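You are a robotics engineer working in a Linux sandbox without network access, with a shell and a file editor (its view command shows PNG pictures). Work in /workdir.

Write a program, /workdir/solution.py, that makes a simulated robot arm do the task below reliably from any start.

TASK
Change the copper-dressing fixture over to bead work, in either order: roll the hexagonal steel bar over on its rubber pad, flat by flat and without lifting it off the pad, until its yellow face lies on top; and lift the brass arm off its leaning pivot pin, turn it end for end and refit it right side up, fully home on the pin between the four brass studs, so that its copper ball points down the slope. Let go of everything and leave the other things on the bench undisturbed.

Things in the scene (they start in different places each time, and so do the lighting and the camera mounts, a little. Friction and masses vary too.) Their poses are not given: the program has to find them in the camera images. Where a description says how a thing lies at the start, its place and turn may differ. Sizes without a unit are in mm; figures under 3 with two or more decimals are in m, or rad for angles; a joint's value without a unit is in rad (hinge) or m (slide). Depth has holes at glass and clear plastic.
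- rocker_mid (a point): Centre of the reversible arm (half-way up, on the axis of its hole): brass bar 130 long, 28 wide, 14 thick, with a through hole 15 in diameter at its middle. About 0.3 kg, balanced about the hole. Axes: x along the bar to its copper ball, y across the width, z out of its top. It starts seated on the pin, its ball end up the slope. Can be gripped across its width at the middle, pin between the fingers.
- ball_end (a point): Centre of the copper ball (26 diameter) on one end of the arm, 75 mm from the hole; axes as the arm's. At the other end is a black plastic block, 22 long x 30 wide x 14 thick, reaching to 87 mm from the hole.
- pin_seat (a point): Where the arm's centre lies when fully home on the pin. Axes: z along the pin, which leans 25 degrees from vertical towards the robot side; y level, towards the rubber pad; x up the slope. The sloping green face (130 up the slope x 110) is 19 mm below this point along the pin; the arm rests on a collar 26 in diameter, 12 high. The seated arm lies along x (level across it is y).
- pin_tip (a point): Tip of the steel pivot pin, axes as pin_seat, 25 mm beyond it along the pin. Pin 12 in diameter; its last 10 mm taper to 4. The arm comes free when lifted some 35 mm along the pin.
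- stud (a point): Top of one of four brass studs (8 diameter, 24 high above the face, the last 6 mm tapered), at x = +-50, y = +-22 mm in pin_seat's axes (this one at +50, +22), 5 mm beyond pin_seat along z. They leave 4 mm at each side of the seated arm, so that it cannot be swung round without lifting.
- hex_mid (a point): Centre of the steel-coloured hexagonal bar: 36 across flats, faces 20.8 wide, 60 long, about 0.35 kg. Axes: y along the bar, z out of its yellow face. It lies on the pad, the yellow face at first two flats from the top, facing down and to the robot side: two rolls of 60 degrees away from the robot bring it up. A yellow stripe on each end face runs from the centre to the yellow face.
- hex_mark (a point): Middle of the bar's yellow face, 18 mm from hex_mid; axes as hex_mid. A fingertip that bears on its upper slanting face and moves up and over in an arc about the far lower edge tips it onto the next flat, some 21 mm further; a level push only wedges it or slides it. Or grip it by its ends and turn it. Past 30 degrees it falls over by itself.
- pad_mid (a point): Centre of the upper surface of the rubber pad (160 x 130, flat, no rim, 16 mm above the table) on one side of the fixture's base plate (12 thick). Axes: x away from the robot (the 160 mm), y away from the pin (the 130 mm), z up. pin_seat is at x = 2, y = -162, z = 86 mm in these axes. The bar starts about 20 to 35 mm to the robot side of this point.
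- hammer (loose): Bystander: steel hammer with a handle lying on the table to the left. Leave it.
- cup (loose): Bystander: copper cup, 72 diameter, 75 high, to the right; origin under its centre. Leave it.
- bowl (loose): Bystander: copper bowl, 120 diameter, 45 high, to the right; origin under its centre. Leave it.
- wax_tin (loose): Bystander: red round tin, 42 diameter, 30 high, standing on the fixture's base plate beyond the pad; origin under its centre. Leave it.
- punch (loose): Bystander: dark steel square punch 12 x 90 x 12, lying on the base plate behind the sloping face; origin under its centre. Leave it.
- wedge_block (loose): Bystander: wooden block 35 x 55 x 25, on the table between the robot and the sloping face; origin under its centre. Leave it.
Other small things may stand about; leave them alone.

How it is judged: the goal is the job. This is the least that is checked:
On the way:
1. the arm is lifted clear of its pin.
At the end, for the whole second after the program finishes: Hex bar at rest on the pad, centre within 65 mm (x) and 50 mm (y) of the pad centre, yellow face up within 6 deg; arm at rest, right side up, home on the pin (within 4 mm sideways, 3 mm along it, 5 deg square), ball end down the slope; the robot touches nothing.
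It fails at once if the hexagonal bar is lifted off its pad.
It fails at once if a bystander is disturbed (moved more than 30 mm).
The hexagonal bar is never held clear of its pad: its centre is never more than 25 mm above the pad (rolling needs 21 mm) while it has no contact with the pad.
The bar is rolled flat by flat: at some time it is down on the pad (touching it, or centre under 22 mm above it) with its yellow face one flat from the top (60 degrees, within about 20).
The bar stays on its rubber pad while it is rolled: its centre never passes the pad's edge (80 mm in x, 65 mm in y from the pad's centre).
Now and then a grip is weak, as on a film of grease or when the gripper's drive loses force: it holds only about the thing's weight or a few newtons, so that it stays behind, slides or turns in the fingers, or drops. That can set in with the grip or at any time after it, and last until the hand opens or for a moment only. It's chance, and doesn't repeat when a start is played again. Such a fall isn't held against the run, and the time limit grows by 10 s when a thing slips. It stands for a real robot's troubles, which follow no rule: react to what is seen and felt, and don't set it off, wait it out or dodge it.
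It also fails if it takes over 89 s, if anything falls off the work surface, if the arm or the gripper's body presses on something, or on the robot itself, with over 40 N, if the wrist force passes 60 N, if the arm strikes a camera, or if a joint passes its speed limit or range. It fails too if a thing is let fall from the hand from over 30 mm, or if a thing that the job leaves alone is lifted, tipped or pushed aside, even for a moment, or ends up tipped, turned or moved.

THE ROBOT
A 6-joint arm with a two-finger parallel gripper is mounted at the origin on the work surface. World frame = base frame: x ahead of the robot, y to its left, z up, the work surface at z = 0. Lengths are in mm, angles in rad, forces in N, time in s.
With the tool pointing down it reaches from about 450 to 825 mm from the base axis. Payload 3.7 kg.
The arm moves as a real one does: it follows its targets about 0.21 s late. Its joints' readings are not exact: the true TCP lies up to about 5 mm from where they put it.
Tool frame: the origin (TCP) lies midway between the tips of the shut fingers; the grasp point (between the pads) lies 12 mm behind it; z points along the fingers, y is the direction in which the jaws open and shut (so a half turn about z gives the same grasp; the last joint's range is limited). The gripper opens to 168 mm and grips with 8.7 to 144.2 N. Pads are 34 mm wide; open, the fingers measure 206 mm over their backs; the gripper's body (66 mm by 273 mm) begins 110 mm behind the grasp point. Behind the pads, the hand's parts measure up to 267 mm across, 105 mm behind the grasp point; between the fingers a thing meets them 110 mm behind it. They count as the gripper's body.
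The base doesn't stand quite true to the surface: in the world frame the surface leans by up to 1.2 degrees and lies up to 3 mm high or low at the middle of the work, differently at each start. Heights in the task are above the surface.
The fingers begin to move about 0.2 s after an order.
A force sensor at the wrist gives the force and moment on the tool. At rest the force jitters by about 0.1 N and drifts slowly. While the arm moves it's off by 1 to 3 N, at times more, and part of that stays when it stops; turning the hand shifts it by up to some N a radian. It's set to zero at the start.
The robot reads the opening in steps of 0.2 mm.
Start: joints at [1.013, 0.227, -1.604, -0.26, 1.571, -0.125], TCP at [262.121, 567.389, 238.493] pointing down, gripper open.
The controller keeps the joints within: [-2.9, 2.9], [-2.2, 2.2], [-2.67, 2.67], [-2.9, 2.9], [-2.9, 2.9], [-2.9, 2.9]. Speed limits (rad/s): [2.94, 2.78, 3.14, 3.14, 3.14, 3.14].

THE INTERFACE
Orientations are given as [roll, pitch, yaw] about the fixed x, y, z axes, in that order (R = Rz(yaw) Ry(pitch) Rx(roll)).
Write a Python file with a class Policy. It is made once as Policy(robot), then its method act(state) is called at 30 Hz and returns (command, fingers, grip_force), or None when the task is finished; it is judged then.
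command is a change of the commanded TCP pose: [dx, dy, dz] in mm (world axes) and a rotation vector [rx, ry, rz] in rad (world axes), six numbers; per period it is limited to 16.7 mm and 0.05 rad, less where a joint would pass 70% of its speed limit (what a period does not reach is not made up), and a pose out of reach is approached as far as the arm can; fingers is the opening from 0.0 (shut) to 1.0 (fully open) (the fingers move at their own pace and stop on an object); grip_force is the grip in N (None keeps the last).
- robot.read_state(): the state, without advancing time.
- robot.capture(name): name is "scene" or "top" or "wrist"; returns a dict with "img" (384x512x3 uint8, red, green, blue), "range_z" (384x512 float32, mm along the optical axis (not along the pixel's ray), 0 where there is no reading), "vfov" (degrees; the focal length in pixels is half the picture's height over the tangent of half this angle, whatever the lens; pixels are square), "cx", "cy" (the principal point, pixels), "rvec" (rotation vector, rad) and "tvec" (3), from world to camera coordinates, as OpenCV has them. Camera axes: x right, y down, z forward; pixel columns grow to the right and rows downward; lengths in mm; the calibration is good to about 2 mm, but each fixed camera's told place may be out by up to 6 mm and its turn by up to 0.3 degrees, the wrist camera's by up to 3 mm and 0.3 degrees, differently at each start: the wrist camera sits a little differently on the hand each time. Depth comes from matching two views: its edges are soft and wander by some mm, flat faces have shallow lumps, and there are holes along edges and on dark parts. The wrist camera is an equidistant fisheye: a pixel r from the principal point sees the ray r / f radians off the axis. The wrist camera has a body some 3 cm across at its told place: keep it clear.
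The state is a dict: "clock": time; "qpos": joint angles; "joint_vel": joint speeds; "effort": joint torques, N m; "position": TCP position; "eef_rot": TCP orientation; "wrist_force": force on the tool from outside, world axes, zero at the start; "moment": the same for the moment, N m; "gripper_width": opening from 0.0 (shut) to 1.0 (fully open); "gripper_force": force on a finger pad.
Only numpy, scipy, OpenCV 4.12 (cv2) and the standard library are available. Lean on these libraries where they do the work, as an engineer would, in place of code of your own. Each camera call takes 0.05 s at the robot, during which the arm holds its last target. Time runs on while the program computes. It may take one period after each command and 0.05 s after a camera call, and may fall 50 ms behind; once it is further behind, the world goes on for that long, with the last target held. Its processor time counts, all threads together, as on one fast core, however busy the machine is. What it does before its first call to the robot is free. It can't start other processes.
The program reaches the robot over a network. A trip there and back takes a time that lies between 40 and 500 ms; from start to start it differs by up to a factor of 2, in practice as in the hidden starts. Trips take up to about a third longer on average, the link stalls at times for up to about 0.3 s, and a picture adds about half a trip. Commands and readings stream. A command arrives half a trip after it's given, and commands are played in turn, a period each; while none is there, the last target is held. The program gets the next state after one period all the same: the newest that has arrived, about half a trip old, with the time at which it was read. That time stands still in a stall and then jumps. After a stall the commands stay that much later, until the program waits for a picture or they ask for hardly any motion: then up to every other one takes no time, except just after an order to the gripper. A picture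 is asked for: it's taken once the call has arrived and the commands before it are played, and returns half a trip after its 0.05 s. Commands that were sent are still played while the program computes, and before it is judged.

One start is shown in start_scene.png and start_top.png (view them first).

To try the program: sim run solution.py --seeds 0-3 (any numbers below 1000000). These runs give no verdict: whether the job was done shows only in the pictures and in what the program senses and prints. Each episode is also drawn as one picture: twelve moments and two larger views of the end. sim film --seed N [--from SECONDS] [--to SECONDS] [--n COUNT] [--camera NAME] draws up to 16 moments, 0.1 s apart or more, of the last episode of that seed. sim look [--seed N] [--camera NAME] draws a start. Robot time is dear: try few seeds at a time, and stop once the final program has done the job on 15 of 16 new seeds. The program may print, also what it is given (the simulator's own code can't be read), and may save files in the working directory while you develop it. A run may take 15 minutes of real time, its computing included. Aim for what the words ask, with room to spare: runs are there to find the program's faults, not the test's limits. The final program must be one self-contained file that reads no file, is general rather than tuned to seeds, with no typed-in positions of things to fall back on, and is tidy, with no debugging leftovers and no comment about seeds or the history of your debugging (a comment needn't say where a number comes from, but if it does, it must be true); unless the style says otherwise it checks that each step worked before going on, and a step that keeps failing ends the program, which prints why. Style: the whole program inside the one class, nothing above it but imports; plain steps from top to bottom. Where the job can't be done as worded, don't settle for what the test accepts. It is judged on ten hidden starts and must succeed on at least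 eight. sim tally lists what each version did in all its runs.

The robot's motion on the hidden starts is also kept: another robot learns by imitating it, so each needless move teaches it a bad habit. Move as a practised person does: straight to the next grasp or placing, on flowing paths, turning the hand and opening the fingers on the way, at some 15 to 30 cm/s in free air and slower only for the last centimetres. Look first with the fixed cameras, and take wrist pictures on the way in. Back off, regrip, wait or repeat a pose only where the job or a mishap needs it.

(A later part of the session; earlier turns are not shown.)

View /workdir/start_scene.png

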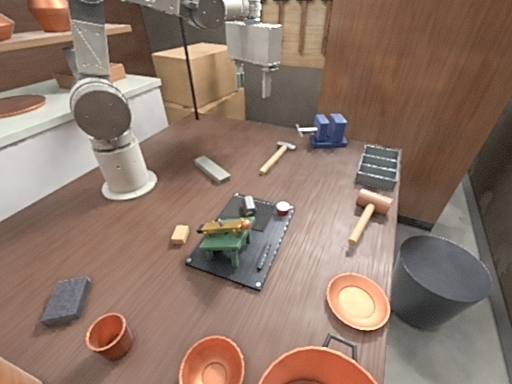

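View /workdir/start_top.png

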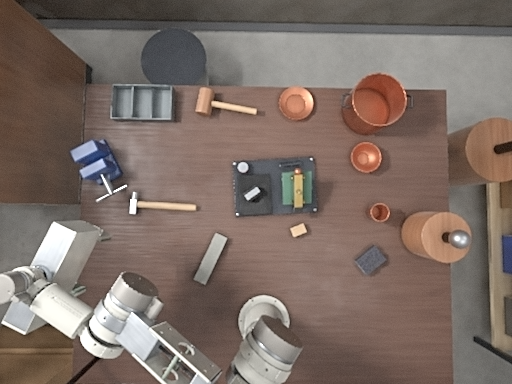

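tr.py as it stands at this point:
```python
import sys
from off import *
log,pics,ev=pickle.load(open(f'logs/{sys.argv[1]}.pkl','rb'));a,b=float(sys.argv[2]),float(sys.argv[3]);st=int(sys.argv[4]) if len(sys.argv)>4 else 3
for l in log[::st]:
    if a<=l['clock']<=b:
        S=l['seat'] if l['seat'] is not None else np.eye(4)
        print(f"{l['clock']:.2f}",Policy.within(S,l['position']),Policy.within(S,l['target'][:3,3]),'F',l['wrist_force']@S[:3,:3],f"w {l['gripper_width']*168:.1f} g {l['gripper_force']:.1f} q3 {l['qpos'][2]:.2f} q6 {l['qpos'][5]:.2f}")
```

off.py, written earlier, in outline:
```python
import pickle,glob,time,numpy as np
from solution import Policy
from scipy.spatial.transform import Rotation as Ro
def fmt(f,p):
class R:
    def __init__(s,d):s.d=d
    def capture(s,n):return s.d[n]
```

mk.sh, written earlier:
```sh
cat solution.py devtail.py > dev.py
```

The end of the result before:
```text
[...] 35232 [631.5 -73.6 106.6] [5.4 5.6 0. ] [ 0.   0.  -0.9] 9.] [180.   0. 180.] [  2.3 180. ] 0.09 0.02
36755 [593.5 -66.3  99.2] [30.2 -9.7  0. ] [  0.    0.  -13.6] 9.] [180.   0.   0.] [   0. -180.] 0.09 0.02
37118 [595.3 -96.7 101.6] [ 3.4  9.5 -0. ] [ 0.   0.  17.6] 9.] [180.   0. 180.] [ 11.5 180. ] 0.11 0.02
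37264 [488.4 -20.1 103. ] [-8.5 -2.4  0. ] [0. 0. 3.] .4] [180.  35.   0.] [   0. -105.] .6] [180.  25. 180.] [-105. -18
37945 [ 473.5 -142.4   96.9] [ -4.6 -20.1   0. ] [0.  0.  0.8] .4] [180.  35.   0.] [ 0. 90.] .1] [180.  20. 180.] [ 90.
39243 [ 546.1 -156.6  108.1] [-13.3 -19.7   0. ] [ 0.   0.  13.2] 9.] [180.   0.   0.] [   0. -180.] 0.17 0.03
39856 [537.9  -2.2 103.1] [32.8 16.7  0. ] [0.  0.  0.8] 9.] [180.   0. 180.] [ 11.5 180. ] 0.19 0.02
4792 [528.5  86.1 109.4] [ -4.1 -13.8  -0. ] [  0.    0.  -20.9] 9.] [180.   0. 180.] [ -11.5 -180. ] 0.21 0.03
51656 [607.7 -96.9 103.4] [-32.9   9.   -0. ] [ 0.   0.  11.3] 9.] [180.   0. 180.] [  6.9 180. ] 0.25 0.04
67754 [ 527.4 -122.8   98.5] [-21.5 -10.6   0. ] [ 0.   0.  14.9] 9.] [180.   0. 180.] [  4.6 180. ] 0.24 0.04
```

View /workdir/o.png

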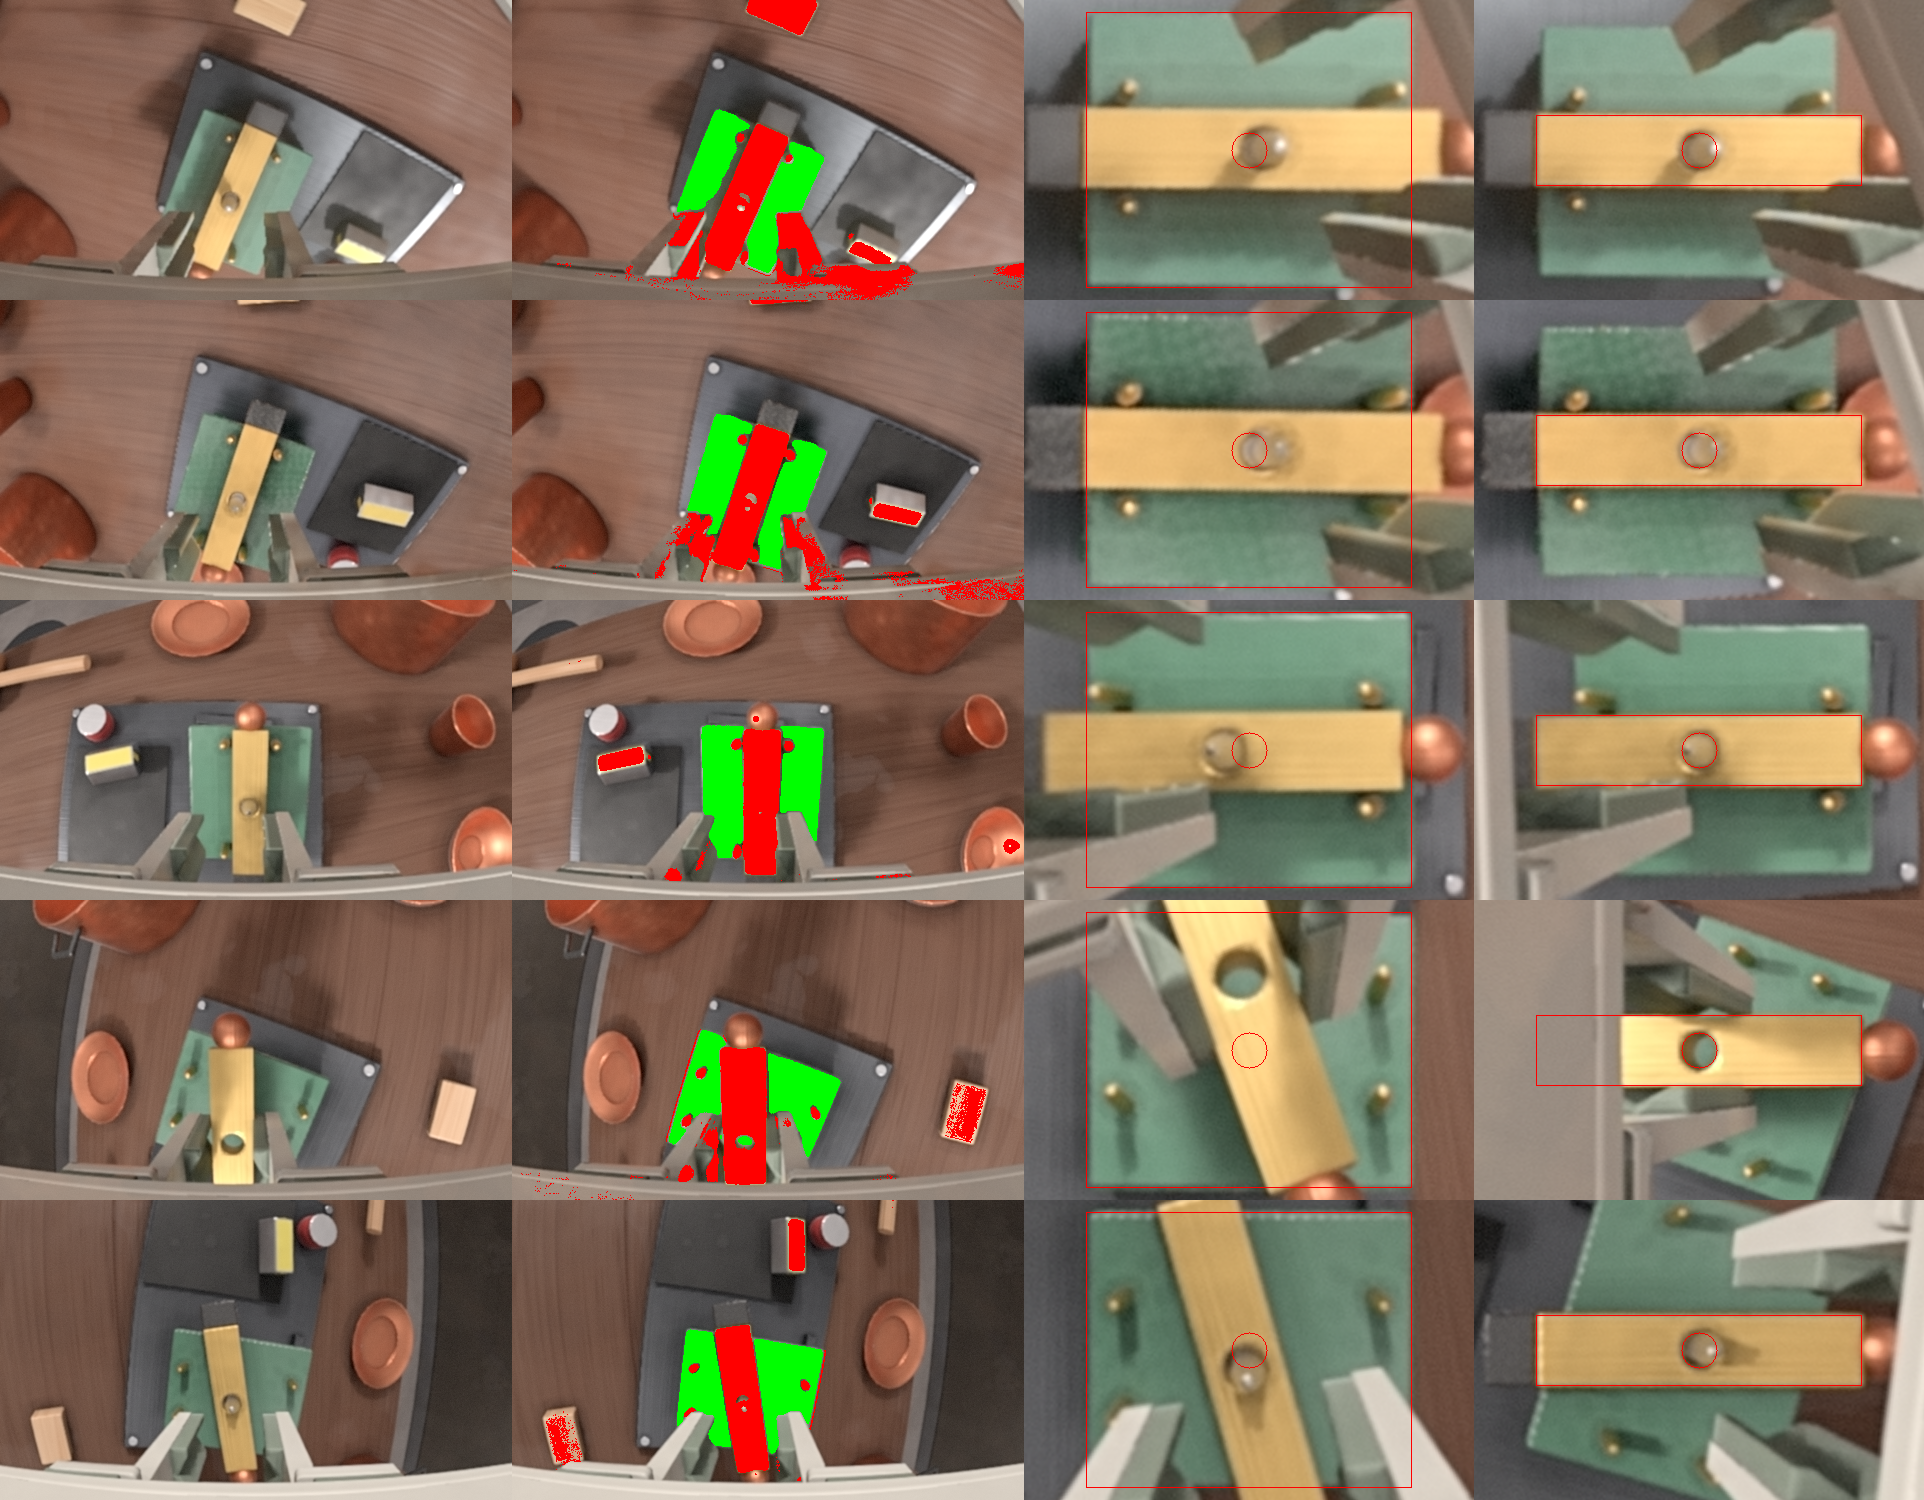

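```bash
cd /workdir; sh mk.sh; sim run dev.py --seeds 15,2;  python3 tr.py 34168 10.5 18 2
```

```text
seed 15: ran (19.34 s, 0.17 s of it while the program computed)
  peaks (forces smoothed over 0.04 s; joint_speed as a share of its limit): {'wrist_N': 9.24, 'joint_speed': 0.44}
  printed:
    0.0 bar [-3.1  4.4  0. ] [ 0.   0.  -0.3] rolls 
    2.6 bar [-0.9  3.9  0. ] [ 0.   0.  -1.3] rolls 2
    5.1 bar [20.4  3.3  0. ] [ 0.   0.  -1.3] rolls 1
    7.0 bar [41.7  3.5  0. ] [ 0.   0.  -1.5] rolls 0
    7.0 plan [ 0.  0. -9.] [180.   0. 180.] [ 18. 180.]
    10.0 seat moved [ 1.3 -1.2  1.6] [-0.1 -0.5 -0.2]
    10.0 arm: on seat [-1.   0.3  0.2] [ 0.1 -0.1  0.2]  vs guess [ 0.3 -0.9  1.8] [-0.  -0.5  0.1]
    10.0 plan [ 0.  0. -9.] [180.   0. 180.] [ 16. 180.]
    11.9 closed True 36.9 11.8 0.49
    14.7 seat moved [0.7 0.6 0.2] [0.2 0.5 0.9]
    14.7 arm: on seat [ 2.2  0.4 42.8] [-1.000e-01  5.000e-01  1.734e+02]  vs guess [-2.2 -0.2 -1.1] [-0.2 -0.2 -0. ]
    17.7 seat moved [-0.1 -0.1  0. ] [-0.   0.1 -0.3]
    17.7 arm: on seat [-1.5  0.6  0. ] [-1.000e-01  2.000e-01 -1.796e+02]  vs guess [ 1.5 -0.5  0. ] [-0.   0.1  0. ]
    Done: yellow face up, arm home with its ball down the slope.
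    log 34168
seed 2: ran (19.66 s)
  peaks (forces smoothed over 0.04 s; joint_speed as a share of its limit): {'wrist_N': 13.43, 'joint_speed': 0.44}
  printed:
    0.0 bar [-43.5  -8.5   0. ] [0.  0.  8.4] rolls 
    2.8 bar [-45.6  -9.4  -0. ] [0.  0.  7.8] rolls 2
    5.3 bar [-25.   -6.4   0. ] [0.  0.  7.5] rolls 1
    7.3 bar [-3.8 -3.4 -0. ] [0.  0.  6.6] rolls 0
    7.3 plan [ 0.  0. -9.] [180.   0. 180.] [ 14. 180.]
    10.3 seat moved [-0.5  0.8  0.4] [ 0.3 -0.1  0.6]
    10.3 arm: on seat [-1.2 -0.7  0. ] [ 0.2  0.2 -0.8]  vs guess [-1.7  0.1  0.5] [ 0.5  0.1 -0.2]
    10.3 plan [ 0.  0. -9.] [180.   0. 180.] [ 13. 180.]
    12.1 closed True 32.0 20.9 0.5
    14.9 seat moved [ 1.  -0.8  0. ] [-0.2  0.  -0.7]
    14.9 arm: on seat [ 0.5  1.  42.5] [-1.000e-01 -6.000e-01  1.701e+02]  vs guess [-1.2 -0.3 -1. ] [ 0.2 -0.5 -4.4]
    18.0 seat moved [-0.1 -0.2  0.1] [-0.1  0.   0. ]
    18.0 arm: on seat [-0.7 -0.1 -0. ] [  -0.2    0.  -178.7]  vs guess [0.8 0.3 0.1] [-0.2  0.   1.3]
    Done: yellow face up, arm home with its ball down the slope.
    log 30774
seed 2 drawn, picture: /workdir/pics/film_30_2.png
seed 15 drawn, picture: /workdir/pics/film_30_15.png
2 run
10.52 [ 8.9  4.2 54.9] [ 7.6  3.9 50.8] F [-0.3 -1.1  1.1] w 50.0 g 0.0 q3 -2.47 q6 2.80
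10.60 [ 9.3  4.4 55.3] [ 5.8  3.1 44.2] F [-0.2 -0.1  0.7] w 50.0 g 0.0 q3 -2.47 q6 2.81
10.67 [ 9.5  4.5 55.4] [ 3.4  2.1 35.3] F [-0.4 -0.2  0.1] w 50.0 g 0.0 q3 -2.47 q6 2.81
10.72 [ 9.6  4.6 55.3] [ 1.1  1.1 26.3] F [-0.2 -0.3  0.4] w 50.0 g 0.0 q3 -2.47 q6 2.82
10.78 [10.   4.6 54.8] [-0.4  0.5 18.9] F [-0.3 -0.   1.1] w 50.0 g 0.0 q3 -2.47 q6 2.82
10.87 [10.2  4.2 51.5] [-1.   0.3 13.2] F [ 0.5 -0.3  1.7] w 50.0 g 0.0 q3 -2.47 q6 2.82
10.93 [ 8.8  3.6 46.3] [-1.1  0.3  8.4] F [ 1.  -0.4  1.1] w 50.0 g 0.0 q3 -2.47 q6 2.83
10.94 [ 8.1  3.4 44.3] [-1.   0.3  3.7] F [ 0.2 -0.3  1.6] w 50.0 g 0.0 q3 -2.47 q6 2.83
10.94 [ 8.1  3.4 44.3] [-1.   0.3 -0.9] F [ 0.2 -0.3  1.6] w 50.0 g 0.0 q3 -2.47 q6 2.83
11.12 [-1.6  1.  19.9] [-1.   0.3 -5. ] F [-1.7  0.1 -0.6] w 50.0 g 0.0 q3 -2.46 q6 2.85
11.19 [-3.9  0.6 13.6] [-1.   0.3 -7.7] F [-0.6  0.3 -0.6] w 50.0 g 0.0 q3 -2.46 q6 2.85
11.26 [-4.3  0.5 10.4] [-1.   0.3 -8.7] F [-1.  -0.  -0.5] w 50.0 g 0.0 q3 -2.45 q6 2.85
11.33 [-1.6  0.5  9.1] [-1.   0.3 -8.8] F [-0.  -0.3  1.6] w 50.0 g 0.0 q3 -2.45 q6 2.85
11.39 [0.4 0.4 7.2] [-1.   0.3 -8.8] F [ 0.6 -0.7  0.7] w 50.0 g 0.0 q3 -2.44 q6 2.85
11.47 [0.9 0.3 2.8] [-1.   0.3 -8.8] F [ 0.5 -0.6  0.5] w 50.0 g 0.0 q3 -2.43 q6 2.85
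11.53 [-0.2  0.2 -1.9] [-1.   0.3 -8.8] F [0.1 0.  0.2] w 50.0 g 0.0 q3 -2.43 q6 2.85
11.60 [-1.4  0.1 -5.8] [-1.   0.3 -8.8] F [ 0.2 -0.3  0.1] w 50.0 g 0.0 q3 -2.42 q6 2.85
11.65 [-1.9  0.1 -7.5] [-1.   0.3 -8.8] F [-0.9 -0.4 -0.3] w 50.0 g 0.0 q3 -2.42 q6 2.85
11.73 [-1.6  0.2 -8.3] [-1.   0.3 -8.8] F [-0.3 -0.8 -0.1] w 50.0 g 0.0 q3 -2.42 q6 2.85
11.80 [-0.8  0.3 -8. ] [-1.   0.3 -8.8] F [ 0.3 -0.4  0.3] w 44.8 g 0.0 q3 -2.42 q6 2.85
11.86 [-0.4  0.4 -7.8] [-1.   0.3 -8.7] F [-0.1 -0.8 -0.5] w 36.9 g 11.8 q3 -2.42 q6 2.85
11.93 [-0.3  0.4 -7.7] [-1.   0.3 -7.9] F [-2.6 -1.6  1.9] w 33.4 g 20.7 q3 -2.42 q6 2.85
12.00 [-0.3  0.4 -7.7] [-1.   0.3 -5.2] F [-2.6 -1.6  2.6] w 33.4 g 20.7 q3 -2.42 q6 2.85
12.07 [-0.3  0.4 -7.8] [-1.   0.3 -0.7] F [-3.  -1.4  5. ] w 33.4 g 20.7 q3 -2.42 q6 2.85
12.12 [-0.3  0.4 -7.8] [-1.   0.3  4.5] F [-3.9 -1.8  8. ] w 33.4 g 20.8 q3 -2.42 q6 2.85
12.20 [-0.3  0.4 -7.8] [-1.   0.3  9.8] F [-4.1 -1.8  8.9] w 33.4 g 20.9 q3 -2.42 q6 2.85
12.27 [-0.3  0.4 -7.7] [-1.   0.3 15.2] F [-0.3 -1.2 -2.9] w 33.4 g 20.9 q3 -2.42 q6 2.85
12.32 [-0.4  0.4 -6.9] [-1.   0.3 20.5] F [ 4.6 -1.6 -6.3] w 33.4 g 20.9 q3 -2.42 q6 2.85
12.39 [-0.4  0.5 -4.3] [-1.   0.3 25.7] F [ 6.3 -1.8 -5.9] w 33.4 g 20.7 q3 -2.42 q6 2.85
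12.47 [-0.2  0.2  0.5] [-1.   0.3 30.3] F [ 2.9 -3.2 -1. ] w 32.7 g 17.7 q3 -2.43 q6 2.85
12.51 [-0.3  0.6  3.5] [-0.9  0.2 33.1] F [-0.5 -0.5 -2. ] w 32.0 g 17.7 q3 -2.44 q6 2.85
12.60 [-0.3  1.  10.7] [-0.6  0.2 34. ] F [-2.3 -0.1 -2.4] w 27.8 g 20.0 q3 -2.45 q6 2.85
12.66 [-0.2  1.1 15.4] [-0.4  0.1 34.1] F [-1.4 -0.1 -2.6] w 27.8 g 20.0 q3 -2.45 q6 2.85
12.73 [-0.   1.2 21.4] [-0.2  0.  34. ] F [-0.6  0.5 -2.2] w 27.8 g 20.0 q3 -2.46 q6 2.85
12.80 [ 0.4  1.3 26.6] [-0.  0. 34.] F [-2.   0.3 -2.4] w 27.8 g 20.0 q3 -2.47 q6 2.84
12.86 [ 1.   1.3 30.4] [-0.  0. 34.] F [-1.4  0.3 -2.3] w 27.8 g 20.0 q3 -2.47 q6 2.81
12.93 [ 1.7  1.3 33.5] [ 0.  0. 34.] F [-1.  -0.7 -2.8] w 27.8 g 20.0 q3 -2.48 q6 2.76
13.00 [ 1.9  1.4 35. ] [ 0.  0. 34.] F [-0.5 -0.7 -1.8] w 27.8 g 20.0 q3 -2.48 q6 2.68
13.07 [ 1.7  1.4 35.2] [ 0.  0. 34.] F [-1.  -0.8 -1.5] w 27.8 g 20.0 q3 -2.48 q6 2.60
13.13 [ 1.3  1.3 35. ] [ 0.  0. 34.] F [-1.2 -0.6 -1.5] w 27.8 g 20.0 q3 -2.48 q6 2.52
13.19 [ 1.   1.2 34.8] [ 0.  0. 34.] F [-1.2 -1.  -0.9] w 27.8 g 20.0 q3 -2.48 q6 2.44
13.27 [ 0.9  1.2 34.7] [ 0.  0. 34.] F [-0.9 -0.8 -2. ] w 27.8 g 20.0 q3 -2.48 q6 2.34
13.32 [ 0.8  1.1 34.6] [ 0.  0. 34.] F [-1.1 -1.  -1.8] w 27.8 g 20.0 q3 -2.48 q6 2.26
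13.40 [ 0.8  1.1 34.7] [ 0.  0. 34.] F [-2.2 -0.6 -2.9] w 27.8 g 20.0 q3 -2.48 q6 2.15
13.47 [ 0.8  1.  34.6] [ 0.  0. 34.] F [-2.  -1.1 -2.7] w 27.8 g 20.0 q3 -2.48 q6 2.06
13.53 [ 0.8  1.  34.6] [ 0.  0. 34.] F [-2.9 -1.2 -3.4] w 27.8 g 20.0 q3 -2.48 q6 1.97
13.60 [ 0.8  1.  34.6] [ 0.  0. 34.] F [-1.5 -1.5 -3.3] w 27.8 g 20.0 q3 -2.48 q6 1.87
13.66 [ 0.8  1.  34.6] [ 0.  0. 34.] F [-0.8 -0.7 -2.7] w 27.8 g 20.0 q3 -2.48 q6 1.79
13.73 [ 0.8  1.  34.6] [ 0.  0. 34.] F [-2.4 -0.5 -3.9] w 27.8 g 20.0 q3 -2.48 q6 1.69
13.80 [ 0.8  1.  34.6] [ 0.  0. 34.] F [-1.2 -1.1 -1.2] w 27.8 g 20.0 q3 -2.48 q6 1.59
13.86 [ 0.8  1.  34.7] [ 0.  0. 34.] F [-0.9 -0.1 -2.7] w 27.8 g 20.0 q3 -2.48 q6 1.51
13.92 [ 0.9  1.  34.7] [ 0.  0. 34.] F [-1.9  0.4 -1.2] w 27.8 g 20.0 q3 -2.48 q6 1.43
14.00 [ 1.1  1.  34.8] [ 0.  0. 34.] F [-1.8 -0.7 -1.5] w 27.8 g 20.0 q3 -2.48 q6 1.32
14.07 [ 1.1  1.  34.9] [ 0.  0. 34.] F [-0.5  0.  -1.8] w 27.8 g 20.0 q3 -2.48 q6 1.22
14.13 [ 1.1  1.  34.9] [ 0.  0. 34.] F [-1.5  0.1 -3.4] w 27.8 g 20.0 q3 -2.48 q6 1.13
14.20 [ 1.1  1.  35. ] [ 0.  0. 34.] F [-1.4 -0.4 -2. ] w 27.8 g 20.0 q3 -2.48 q6 1.04
14.27 [ 1.2  1.  35. ] [ 0.  0. 34.] F [-0.9 -0.2 -1.9] w 27.8 g 20.0 q3 -2.48 q6 0.94
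14.33 [ 1.2  1.  35.1] [ 0.  0. 34.] F [ 0.9 -0.4 -2.8] w 27.8 g 20.0 q3 -2.48 q6 0.85
14.39 [ 1.2  1.  35.1] [ 0.  0. 34.] F [-0.   0.4 -2.9] w 27.8 g 20.0 q3 -2.48 q6 0.77
14.47 [ 1.2  1.  35.1] [ 0.  0. 34.] F [-1.3 -0.8 -1.7] w 27.8 g 20.0 q3 -2.48 q6 0.66
14.52 [ 1.2  1.  35.1] [ 0.  0. 34.] F [-0.9 -0.6 -0.8] w 27.8 g 20.0 q3 -2.48 q6 0.59
14.60 [ 1.2  1.  35. ] [ 0.  0. 34.] F [-0.9 -0.9 -2.8] w 27.8 g 20.0 q3 -2.48 q6 0.48
14.65 [ 1.2  1.  35.1] [ 0.  0. 34.] F [-0.8  0.2 -3. ] w 27.8 g 20.0 q3 -2.48 q6 0.41
14.72 [ 0.2  0.4 34.9] [-1.  -0.5 33.8] F [ 0.1 -1.5 -2. ] w 27.8 g 20.0 q3 -2.48 q6 0.30
15.06 [ 0.2  0.4 34.9] [-1.1 -0.5 33.4] F [-0.1 -0.4 -2.2] w 27.8 g 20.0 q3 -2.48 q6 0.02
15.12 [ 0.1  0.4 34.9] [-1.3 -0.4 32.1] F [-0.1  0.1 -2.3] w 27.8 g 20.0 q3 -2.48 q6 0.00
15.19 [-0.1  0.3 34.7] [-1.7 -0.3 30. ] F [-0.8  0.1 -2.5] w 27.8 g 20.0 q3 -2.48 q6 -0.00
15.23 [-0.3  0.2 34.6] [-2.  -0.2 27.7] F [-1.  -0.1 -2.1] w 27.8 g 20.0 q3 -2.48 q6 -0.00
15.32 [-0.5 -0.  34.3] [-2.1 -0.2 25.5] F [-0.3 -0.6 -1.7] w 27.8 g 20.0 q3 -2.48 q6 -0.01
15.38 [-0.9 -0.1 33.7] [-2.1 -0.2 23.5] F [-0.7 -0.2 -1.4] w 27.8 g 20.0 q3 -2.48 q6 -0.01
15.46 [-1.7 -0.2 32. ] [-2.1 -0.2 21.5] F [-0.6 -0.  -1.4] w 27.8 g 20.0 q3 -2.48 q6 -0.01
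15.53 [-1.9 -0.2 30.3] [-2.1 -0.2 19.5] F [-1.  -0.1 -1.7] w 27.8 g 20.0 q3 -2.48 q6 -0.02
15.58 [-2.  -0.2 28.5] [-2.1 -0.2 17.5] F [-0.6 -0.5 -1.8] w 27.8 g 20.0 q3 -2.47 q6 -0.02
15.66 [-2.1 -0.3 26. ] [-2.1 -0.2 15.5] F [-1.6 -0.1 -2.2] w 27.8 g 20.0 q3 -2.47 q6 -0.02
15.70 [-2.2 -0.3 24.6] [-2.1 -0.2 13.5] F [-1.  -0.3 -2.8] w 27.8 g 20.0 q3 -2.47 q6 -0.02
15.79 [-2.2 -0.4 21.8] [-2.1 -0.2 11.2] F [-1.1  0.1 -2. ] w 27.8 g 20.0 q3 -2.46 q6 -0.02
15.86 [-2.1 -0.5 19.9] [-2.1 -0.2  8.7] F [-1.   0.4 -2.1] w 27.8 g 20.0 q3 -2.46 q6 -0.02
15.93 [-2.  -0.4 18. ] [-2.1 -0.2  6. ] F [-0.5 -0.7 -2. ] w 27.8 g 20.0 q3 -2.46 q6 -0.02
15.99 [-1.9 -0.3 16.1] [-2.1 -0.2  3.4] F [-0.9 -1.4 -1. ] w 27.8 g 20.0 q3 -2.46 q6 -0.02
16.06 [-1.8 -0.2 14.1] [-2.1 -0.2  0.7] F [-1.2 -0.7 -1.4] w 27.8 g 20.0 q3 -2.45 q6 -0.02
16.12 [-1.7 -0.  11.9] [-2.1 -0.2 -2. ] F [-1.  -0.1 -2.2] w 27.8 g 20.0 q3 -2.45 q6 -0.02
16.19 [-1.7  0.1  9.4] [-2.1 -0.2 -4.5] F [-0.8  0.  -2.5] w 27.8 g 20.0 q3 -2.45 q6 -0.02
16.26 [-1.8  0.1  6.8] [-2.1 -0.2 -6.4] F [-0.7  0.3 -2.4] w 27.8 g 20.0 q3 -2.44 q6 -0.02
16.32 [-1.9  0.2  4.1] [-2.1 -0.2 -7.2] F [-0.6  0.6 -2.7] w 27.8 g 20.0 q3 -2.44 q6 -0.02
16.38 [-1.9  0.2  1.7] [-2.1 -0.2 -7.4] F [-0.8  0.  -2.2] w 27.8 g 20.0 q3 -2.43 q6 -0.02
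16.46 [-2.   0.2 -1.3] [-2.1 -0.2 -7.4] F [-0.7 -0.1 -2.9] w 27.8 g 20.0 q3 -2.43 q6 -0.02
16.52 [-2.2  0.2 -3.4] [-2.1 -0.2 -7.4] F [-1.3  0.1 -2.6] w 27.8 g 20.0 q3 -2.42 q6 -0.02
16.59 [-2.5  0.1 -5.6] [-2.1 -0.2 -7.4] F [-0.8 -0.5 -2.8] w 27.8 g 20.0 q3 -2.42 q6 -0.02
16.66 [-2.5  0.1 -6.6] [-2.1 -0.2 -7.4] F [-0.8 -0.5 -2.3] w 27.8 g 20.0 q3 -2.42 q6 -0.02
16.72 [-2.3  0.1 -6.9] [-2.1 -0.2 -7.4] F [-0.8 -0.1 -2.1] w 27.8 g 20.0 q3 -2.42 q6 -0.02
16.79 [-1.8  0.1 -6.7] [-2.1 -0.2 -7.4] F [-0.6 -0.3 -2. ] w 27.8 g 20.0 q3 -2.42 q6 -0.02
16.86 [-1.6  0.  -6.5] [-2.1 -0.2 -7.4] F [-0.6 -0.4 -2.1] w 27.8 g 20.0 q3 -2.42 q6 -0.02
16.93 [-1.4  0.  -6.5] [-2.1 -0.2 -7.4] F [-0.8 -0.5 -2. ] w 27.8 g 20.0 q3 -2.42 q6 -0.02
16.99 [-1.2  0.  -6.4] [-2.1 -0.2 -7.4] F [ 0.6 -0.5  0.5] w 30.4 g 0.0 q3 -2.42 q6 -0.02
17.06 [-1.   0.  -6.3] [-2.1 -0.2 -6.9] F [ 0.5 -0.2  0.4] w 38.0 g 0.0 q3 -2.42 q6 -0.02
17.12 [-1.1  0.  -6.4] [-2.1 -0.2 -4.5] F [ 0.5 -0.3  0.3] w 40.9 g 0.0 q3 -2.42 q6 -0.02
17.19 [-1.2  0.  -6.5] [-2.2 -0.2  1. ] F [ 0.2 -0.4  0.3] w 41.8 g 0.0 q3 -2.42 q6 -0.02
17.26 [-1.3  0.  -6.6] [-2.2 -0.2  8.6] F [ 0.2 -0.4  0.2] w 42.0 g 0.0 q3 -2.42 q6 -0.02
17.32 [-1.3  0.  -6.6] [-2.6 -0.1 17. ] F [ 0.4 -0.6  0.1] w 42.0 g 0.0 q3 -2.42 q6 -0.02
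17.39 [-1.9  0.1 -6.1] [-4.2 -0.1 26.9] F [ 0.2 -0.9 -0.5] w 42.0 g 0.0 q3 -2.42 q6 -0.02
17.45 [-3.   0.1 -4.1] [-7.  -0.1 38.3] F [-0.4 -0.5 -1. ] w 42.0 g 0.0 q3 -2.42 q6 -0.02
17.50 [-3.5  0.2 -0.8] [-9.9 -0.  48.8] F [-0.4 -1.4 -2. ] w 42.0 g 0.0 q3 -2.43 q6 -0.02
17.57 [-3.3  0.5  6.9] [-11.8  -0.   55. ] F [ 0.6 -0.9 -1.5] w 42.0 g 0.0 q3 -2.44 q6 -0.02
17.66 [-3.5  0.6 17.7] [-12.3  -0.   56.9] F [0.1 0.2 0.1] w 42.0 g 0.0 q3 -2.46 q6 -0.02
17.73 [-4.9  0.6 27.7] [-12.4  -0.   57. ] F [-0.4 -0.4  0.3] w 42.0 g 0.0 q3 -2.48 q6 -0.02
```

```bash
cd /workdir; python3 tr.py 30774 12 17.5 6; python3 - <<'E'
from off import *
import cv2
for n in('34168','30774','11256'):
    log,pics,ev=pickle.load(open(f'logs/{n}.pkl','rb'))
    d={'wrist':pics[0][1],'top':pics[1][1],'st':log[0]};p,b=start(d)
    for k in(2,3,4):
        d['wrist']=pics[k][1];v=p.look('wrist')
        if k==2:p.pad=p.fit_face(v,p.pad,p.PAD_SIZE)
        b=p.find_bar(v);L=p.cloud(v,b@p.pose(z=18));x,y,z=cv2.split(L);im=d['wrist']['img'];hsv=cv2.cvtColor(im,cv2.COLOR_RGB2HSV);t=im[...,:2].min(2).astype(int)-im[...,2]
        on=v.valid&(np.hypot(x,z)<24)&(abs(y)<26)&(z>-3);fl=np.round(np.arctan2(-x,z)/(np.pi/3))
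        print(n,k,[(f,int((on&(fl==f)).sum()),int((on&(fl==f)&v.yellow).sum()),np.median(t[on&(fl==f)]),np.median(hsv[on&(fl==f)],0)) for f in(-1,0,1)])
        P=p.cloud(v,p.pad)[v.valid];P=P[(P[:,0]>80)&(P[:,0]<140)&(abs(P[:,1])<70)&(P[:,2]>8)];print('   tin',np.percentile(P[:,0],1))
E
```

```text
12.08 [-0.3 -0.9 -8. ] [-1.2 -0.7 -8.6] F [ 0.7 -1.4 -0.1] w 31.8 g 20.0 q3 -2.18 q6 2.84
12.28 [-0.3 -0.9 -8.1] [-1.2 -0.7  1.7] F [-2.1 -1.5  9.4] w 31.8 g 20.0 q3 -2.18 q6 2.84
12.48 [-0.5 -0.9 -7. ] [-1.2 -0.7 17.7] F [ 9.7 -3.5 -9.1] w 31.8 g 20.1 q3 -2.18 q6 2.84
12.68 [-0.5 -0.2  4.9] [-1.1 -0.6 31.8] F [ 3.8 -0.8 -5. ] w 29.9 g 18.3 q3 -2.20 q6 2.83
12.88 [-1.1  0.4 20. ] [-0.3 -0.2 34. ] F [-2.   1.7 -1.9] w 29.4 g 18.7 q3 -2.23 q6 2.83
13.08 [ 0.7  0.2 33.2] [ 0.  0. 34.] F [-1.5  0.5 -1.8] w 29.4 g 18.7 q3 -2.24 q6 2.74
13.28 [ 0.5  0.  34.5] [ 0.  0. 34.] F [-1.6  1.7 -2.7] w 29.4 g 18.7 q3 -2.25 q6 2.51
13.45 [ 0.4  0.2 34.5] [ 0.  0. 34.] F [-2.1  0.1 -2.4] w 29.4 g 18.7 q3 -2.25 q6 2.28
13.68 [ 0.4  0.2 34.5] [ 0.  0. 34.] F [-1.1 -0.3 -3.2] w 29.4 g 18.7 q3 -2.25 q6 1.95
13.88 [ 0.4  0.2 34.5] [ 0.  0. 34.] F [-2.4 -0.1 -3.4] w 29.4 g 18.7 q3 -2.25 q6 1.68
14.08 [ 0.3  0.2 34.5] [ 0.  0. 34.] F [-1.1 -0.2 -3.3] w 29.4 g 18.7 q3 -2.25 q6 1.39
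14.28 [ 0.2  0.2 34.4] [ 0.  0. 34.] F [-2.   0.2 -3. ] w 29.4 g 18.7 q3 -2.25 q6 1.11
14.48 [ 0.2  0.2 34.5] [ 0.  0. 34.] F [-2.  -1.  -1.9] w 29.4 g 18.7 q3 -2.25 q6 0.84
14.68 [ 0.3  0.2 34.5] [ 0.  0. 34.] F [-1.2  0.6 -2.2] w 29.4 g 18.7 q3 -2.25 q6 0.57
14.88 [ 0.3  0.2 34.6] [ 0.  0. 34.] F [-1.9 -0.1 -3. ] w 29.4 g 18.7 q3 -2.25 q6 0.28
15.29 [-0.7  0.9 34.6] [-1.1  0.4 32.2] F [-1.6 -0.4 -2.3] w 29.4 g 18.7 q3 -2.25 q6 -0.07
15.51 [-0.7  0.8 34.3] [-1.1 -0.3 25.6] F [-1.7  0.1 -2.1] w 29.4 g 18.7 q3 -2.25 q6 -0.08
15.71 [-1.4  0.6 30.5] [-1.1 -0.4 19.6] F [-1.2 -0.1 -2. ] w 29.4 g 18.7 q3 -2.25 q6 -0.12
15.91 [-2.2  0.2 23.3] [-1.1 -0.4 13.5] F [-1.4  0.6 -2.8] w 29.4 g 18.7 q3 -2.24 q6 -0.14
16.11 [-1.1 -0.3 18.2] [-1.1 -0.4  6.2] F [-2.1 -0.3 -2.2] w 29.4 g 18.7 q3 -2.23 q6 -0.14
16.30 [-0.9 -0.5 12.3] [-1.1 -0.4 -1.8] F [-0.9  0.1 -2.3] w 29.4 g 18.7 q3 -2.22 q6 -0.14
16.51 [-1.  -0.3  4.2] [-1.1 -0.4 -7.3] F [-1.  -0.8 -2.5] w 29.4 g 18.7 q3 -2.21 q6 -0.14
16.71 [-1.3 -0.2 -3.6] [-1.1 -0.4 -7.5] F [-2.  -0.7 -3. ] w 29.4 g 18.7 q3 -2.19 q6 -0.14
16.79 [-1.6 -0.2 -6. ] [-1.1 -0.4 -7.5] F [-1.8 -0.8 -3.2] w 29.4 g 18.7 q3 -2.19 q6 -0.14
17.10 [-0.7 -0.2 -6.9] [-1.1 -0.4 -7.5] F [-1.6 -0.2 -2.8] w 29.4 g 18.7 q3 -2.19 q6 -0.14
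17.30 [-0.4 -0.2 -6.9] [-1.1 -0.4 -7.4] F [-0.2 -0.3  0.3] w 34.6 g 0.0 q3 -2.19 q6 -0.14
34168 2 [(-1, 721, 0, np.float64(-1.0), array([170.,   7., 106.])), (0, 1715, 0, np.float64(-1.0), array([165.,   4., 205.])), (1, 698, 0, np.float64(1.0), array([ 6. , 16. , 76.5]))]
   tin 93.8478
34168 3 [(-1, 1537, 0, np.float64(0.0), array([  0.,  18., 111.])), (0, 2867, 5, np.float64(-1.0), array([165.,   3., 217.])), (1, 669, 610, np.float64(44.0), array([ 25.,  86., 156.]))]
   tin 94.5883
34168 4 [(-1, 870, 0, np.float64(6.0), array([ 11.,  40., 118.])), (0, 1691, 1607, np.float64(93.0), array([ 26., 115., 240.])), (1, 503, 21, np.float64(15.0), array([20., 70., 89.]))]
   tin 95.20737
30774 2 [(-1, 767, 0, np.float64(1.0), array([ 4., 28., 79.])), (0, 1594, 0, np.float64(2.0), array([  9.,   9., 194.])), (1, 547, 0, np.float64(10.0), array([  9.,  67., 121.]))]
Traceback (most recent call last):
  File "<stdin>", line 12, in <module>
IndexError: index -1 is out of bounds for axis 0 with size 0
```

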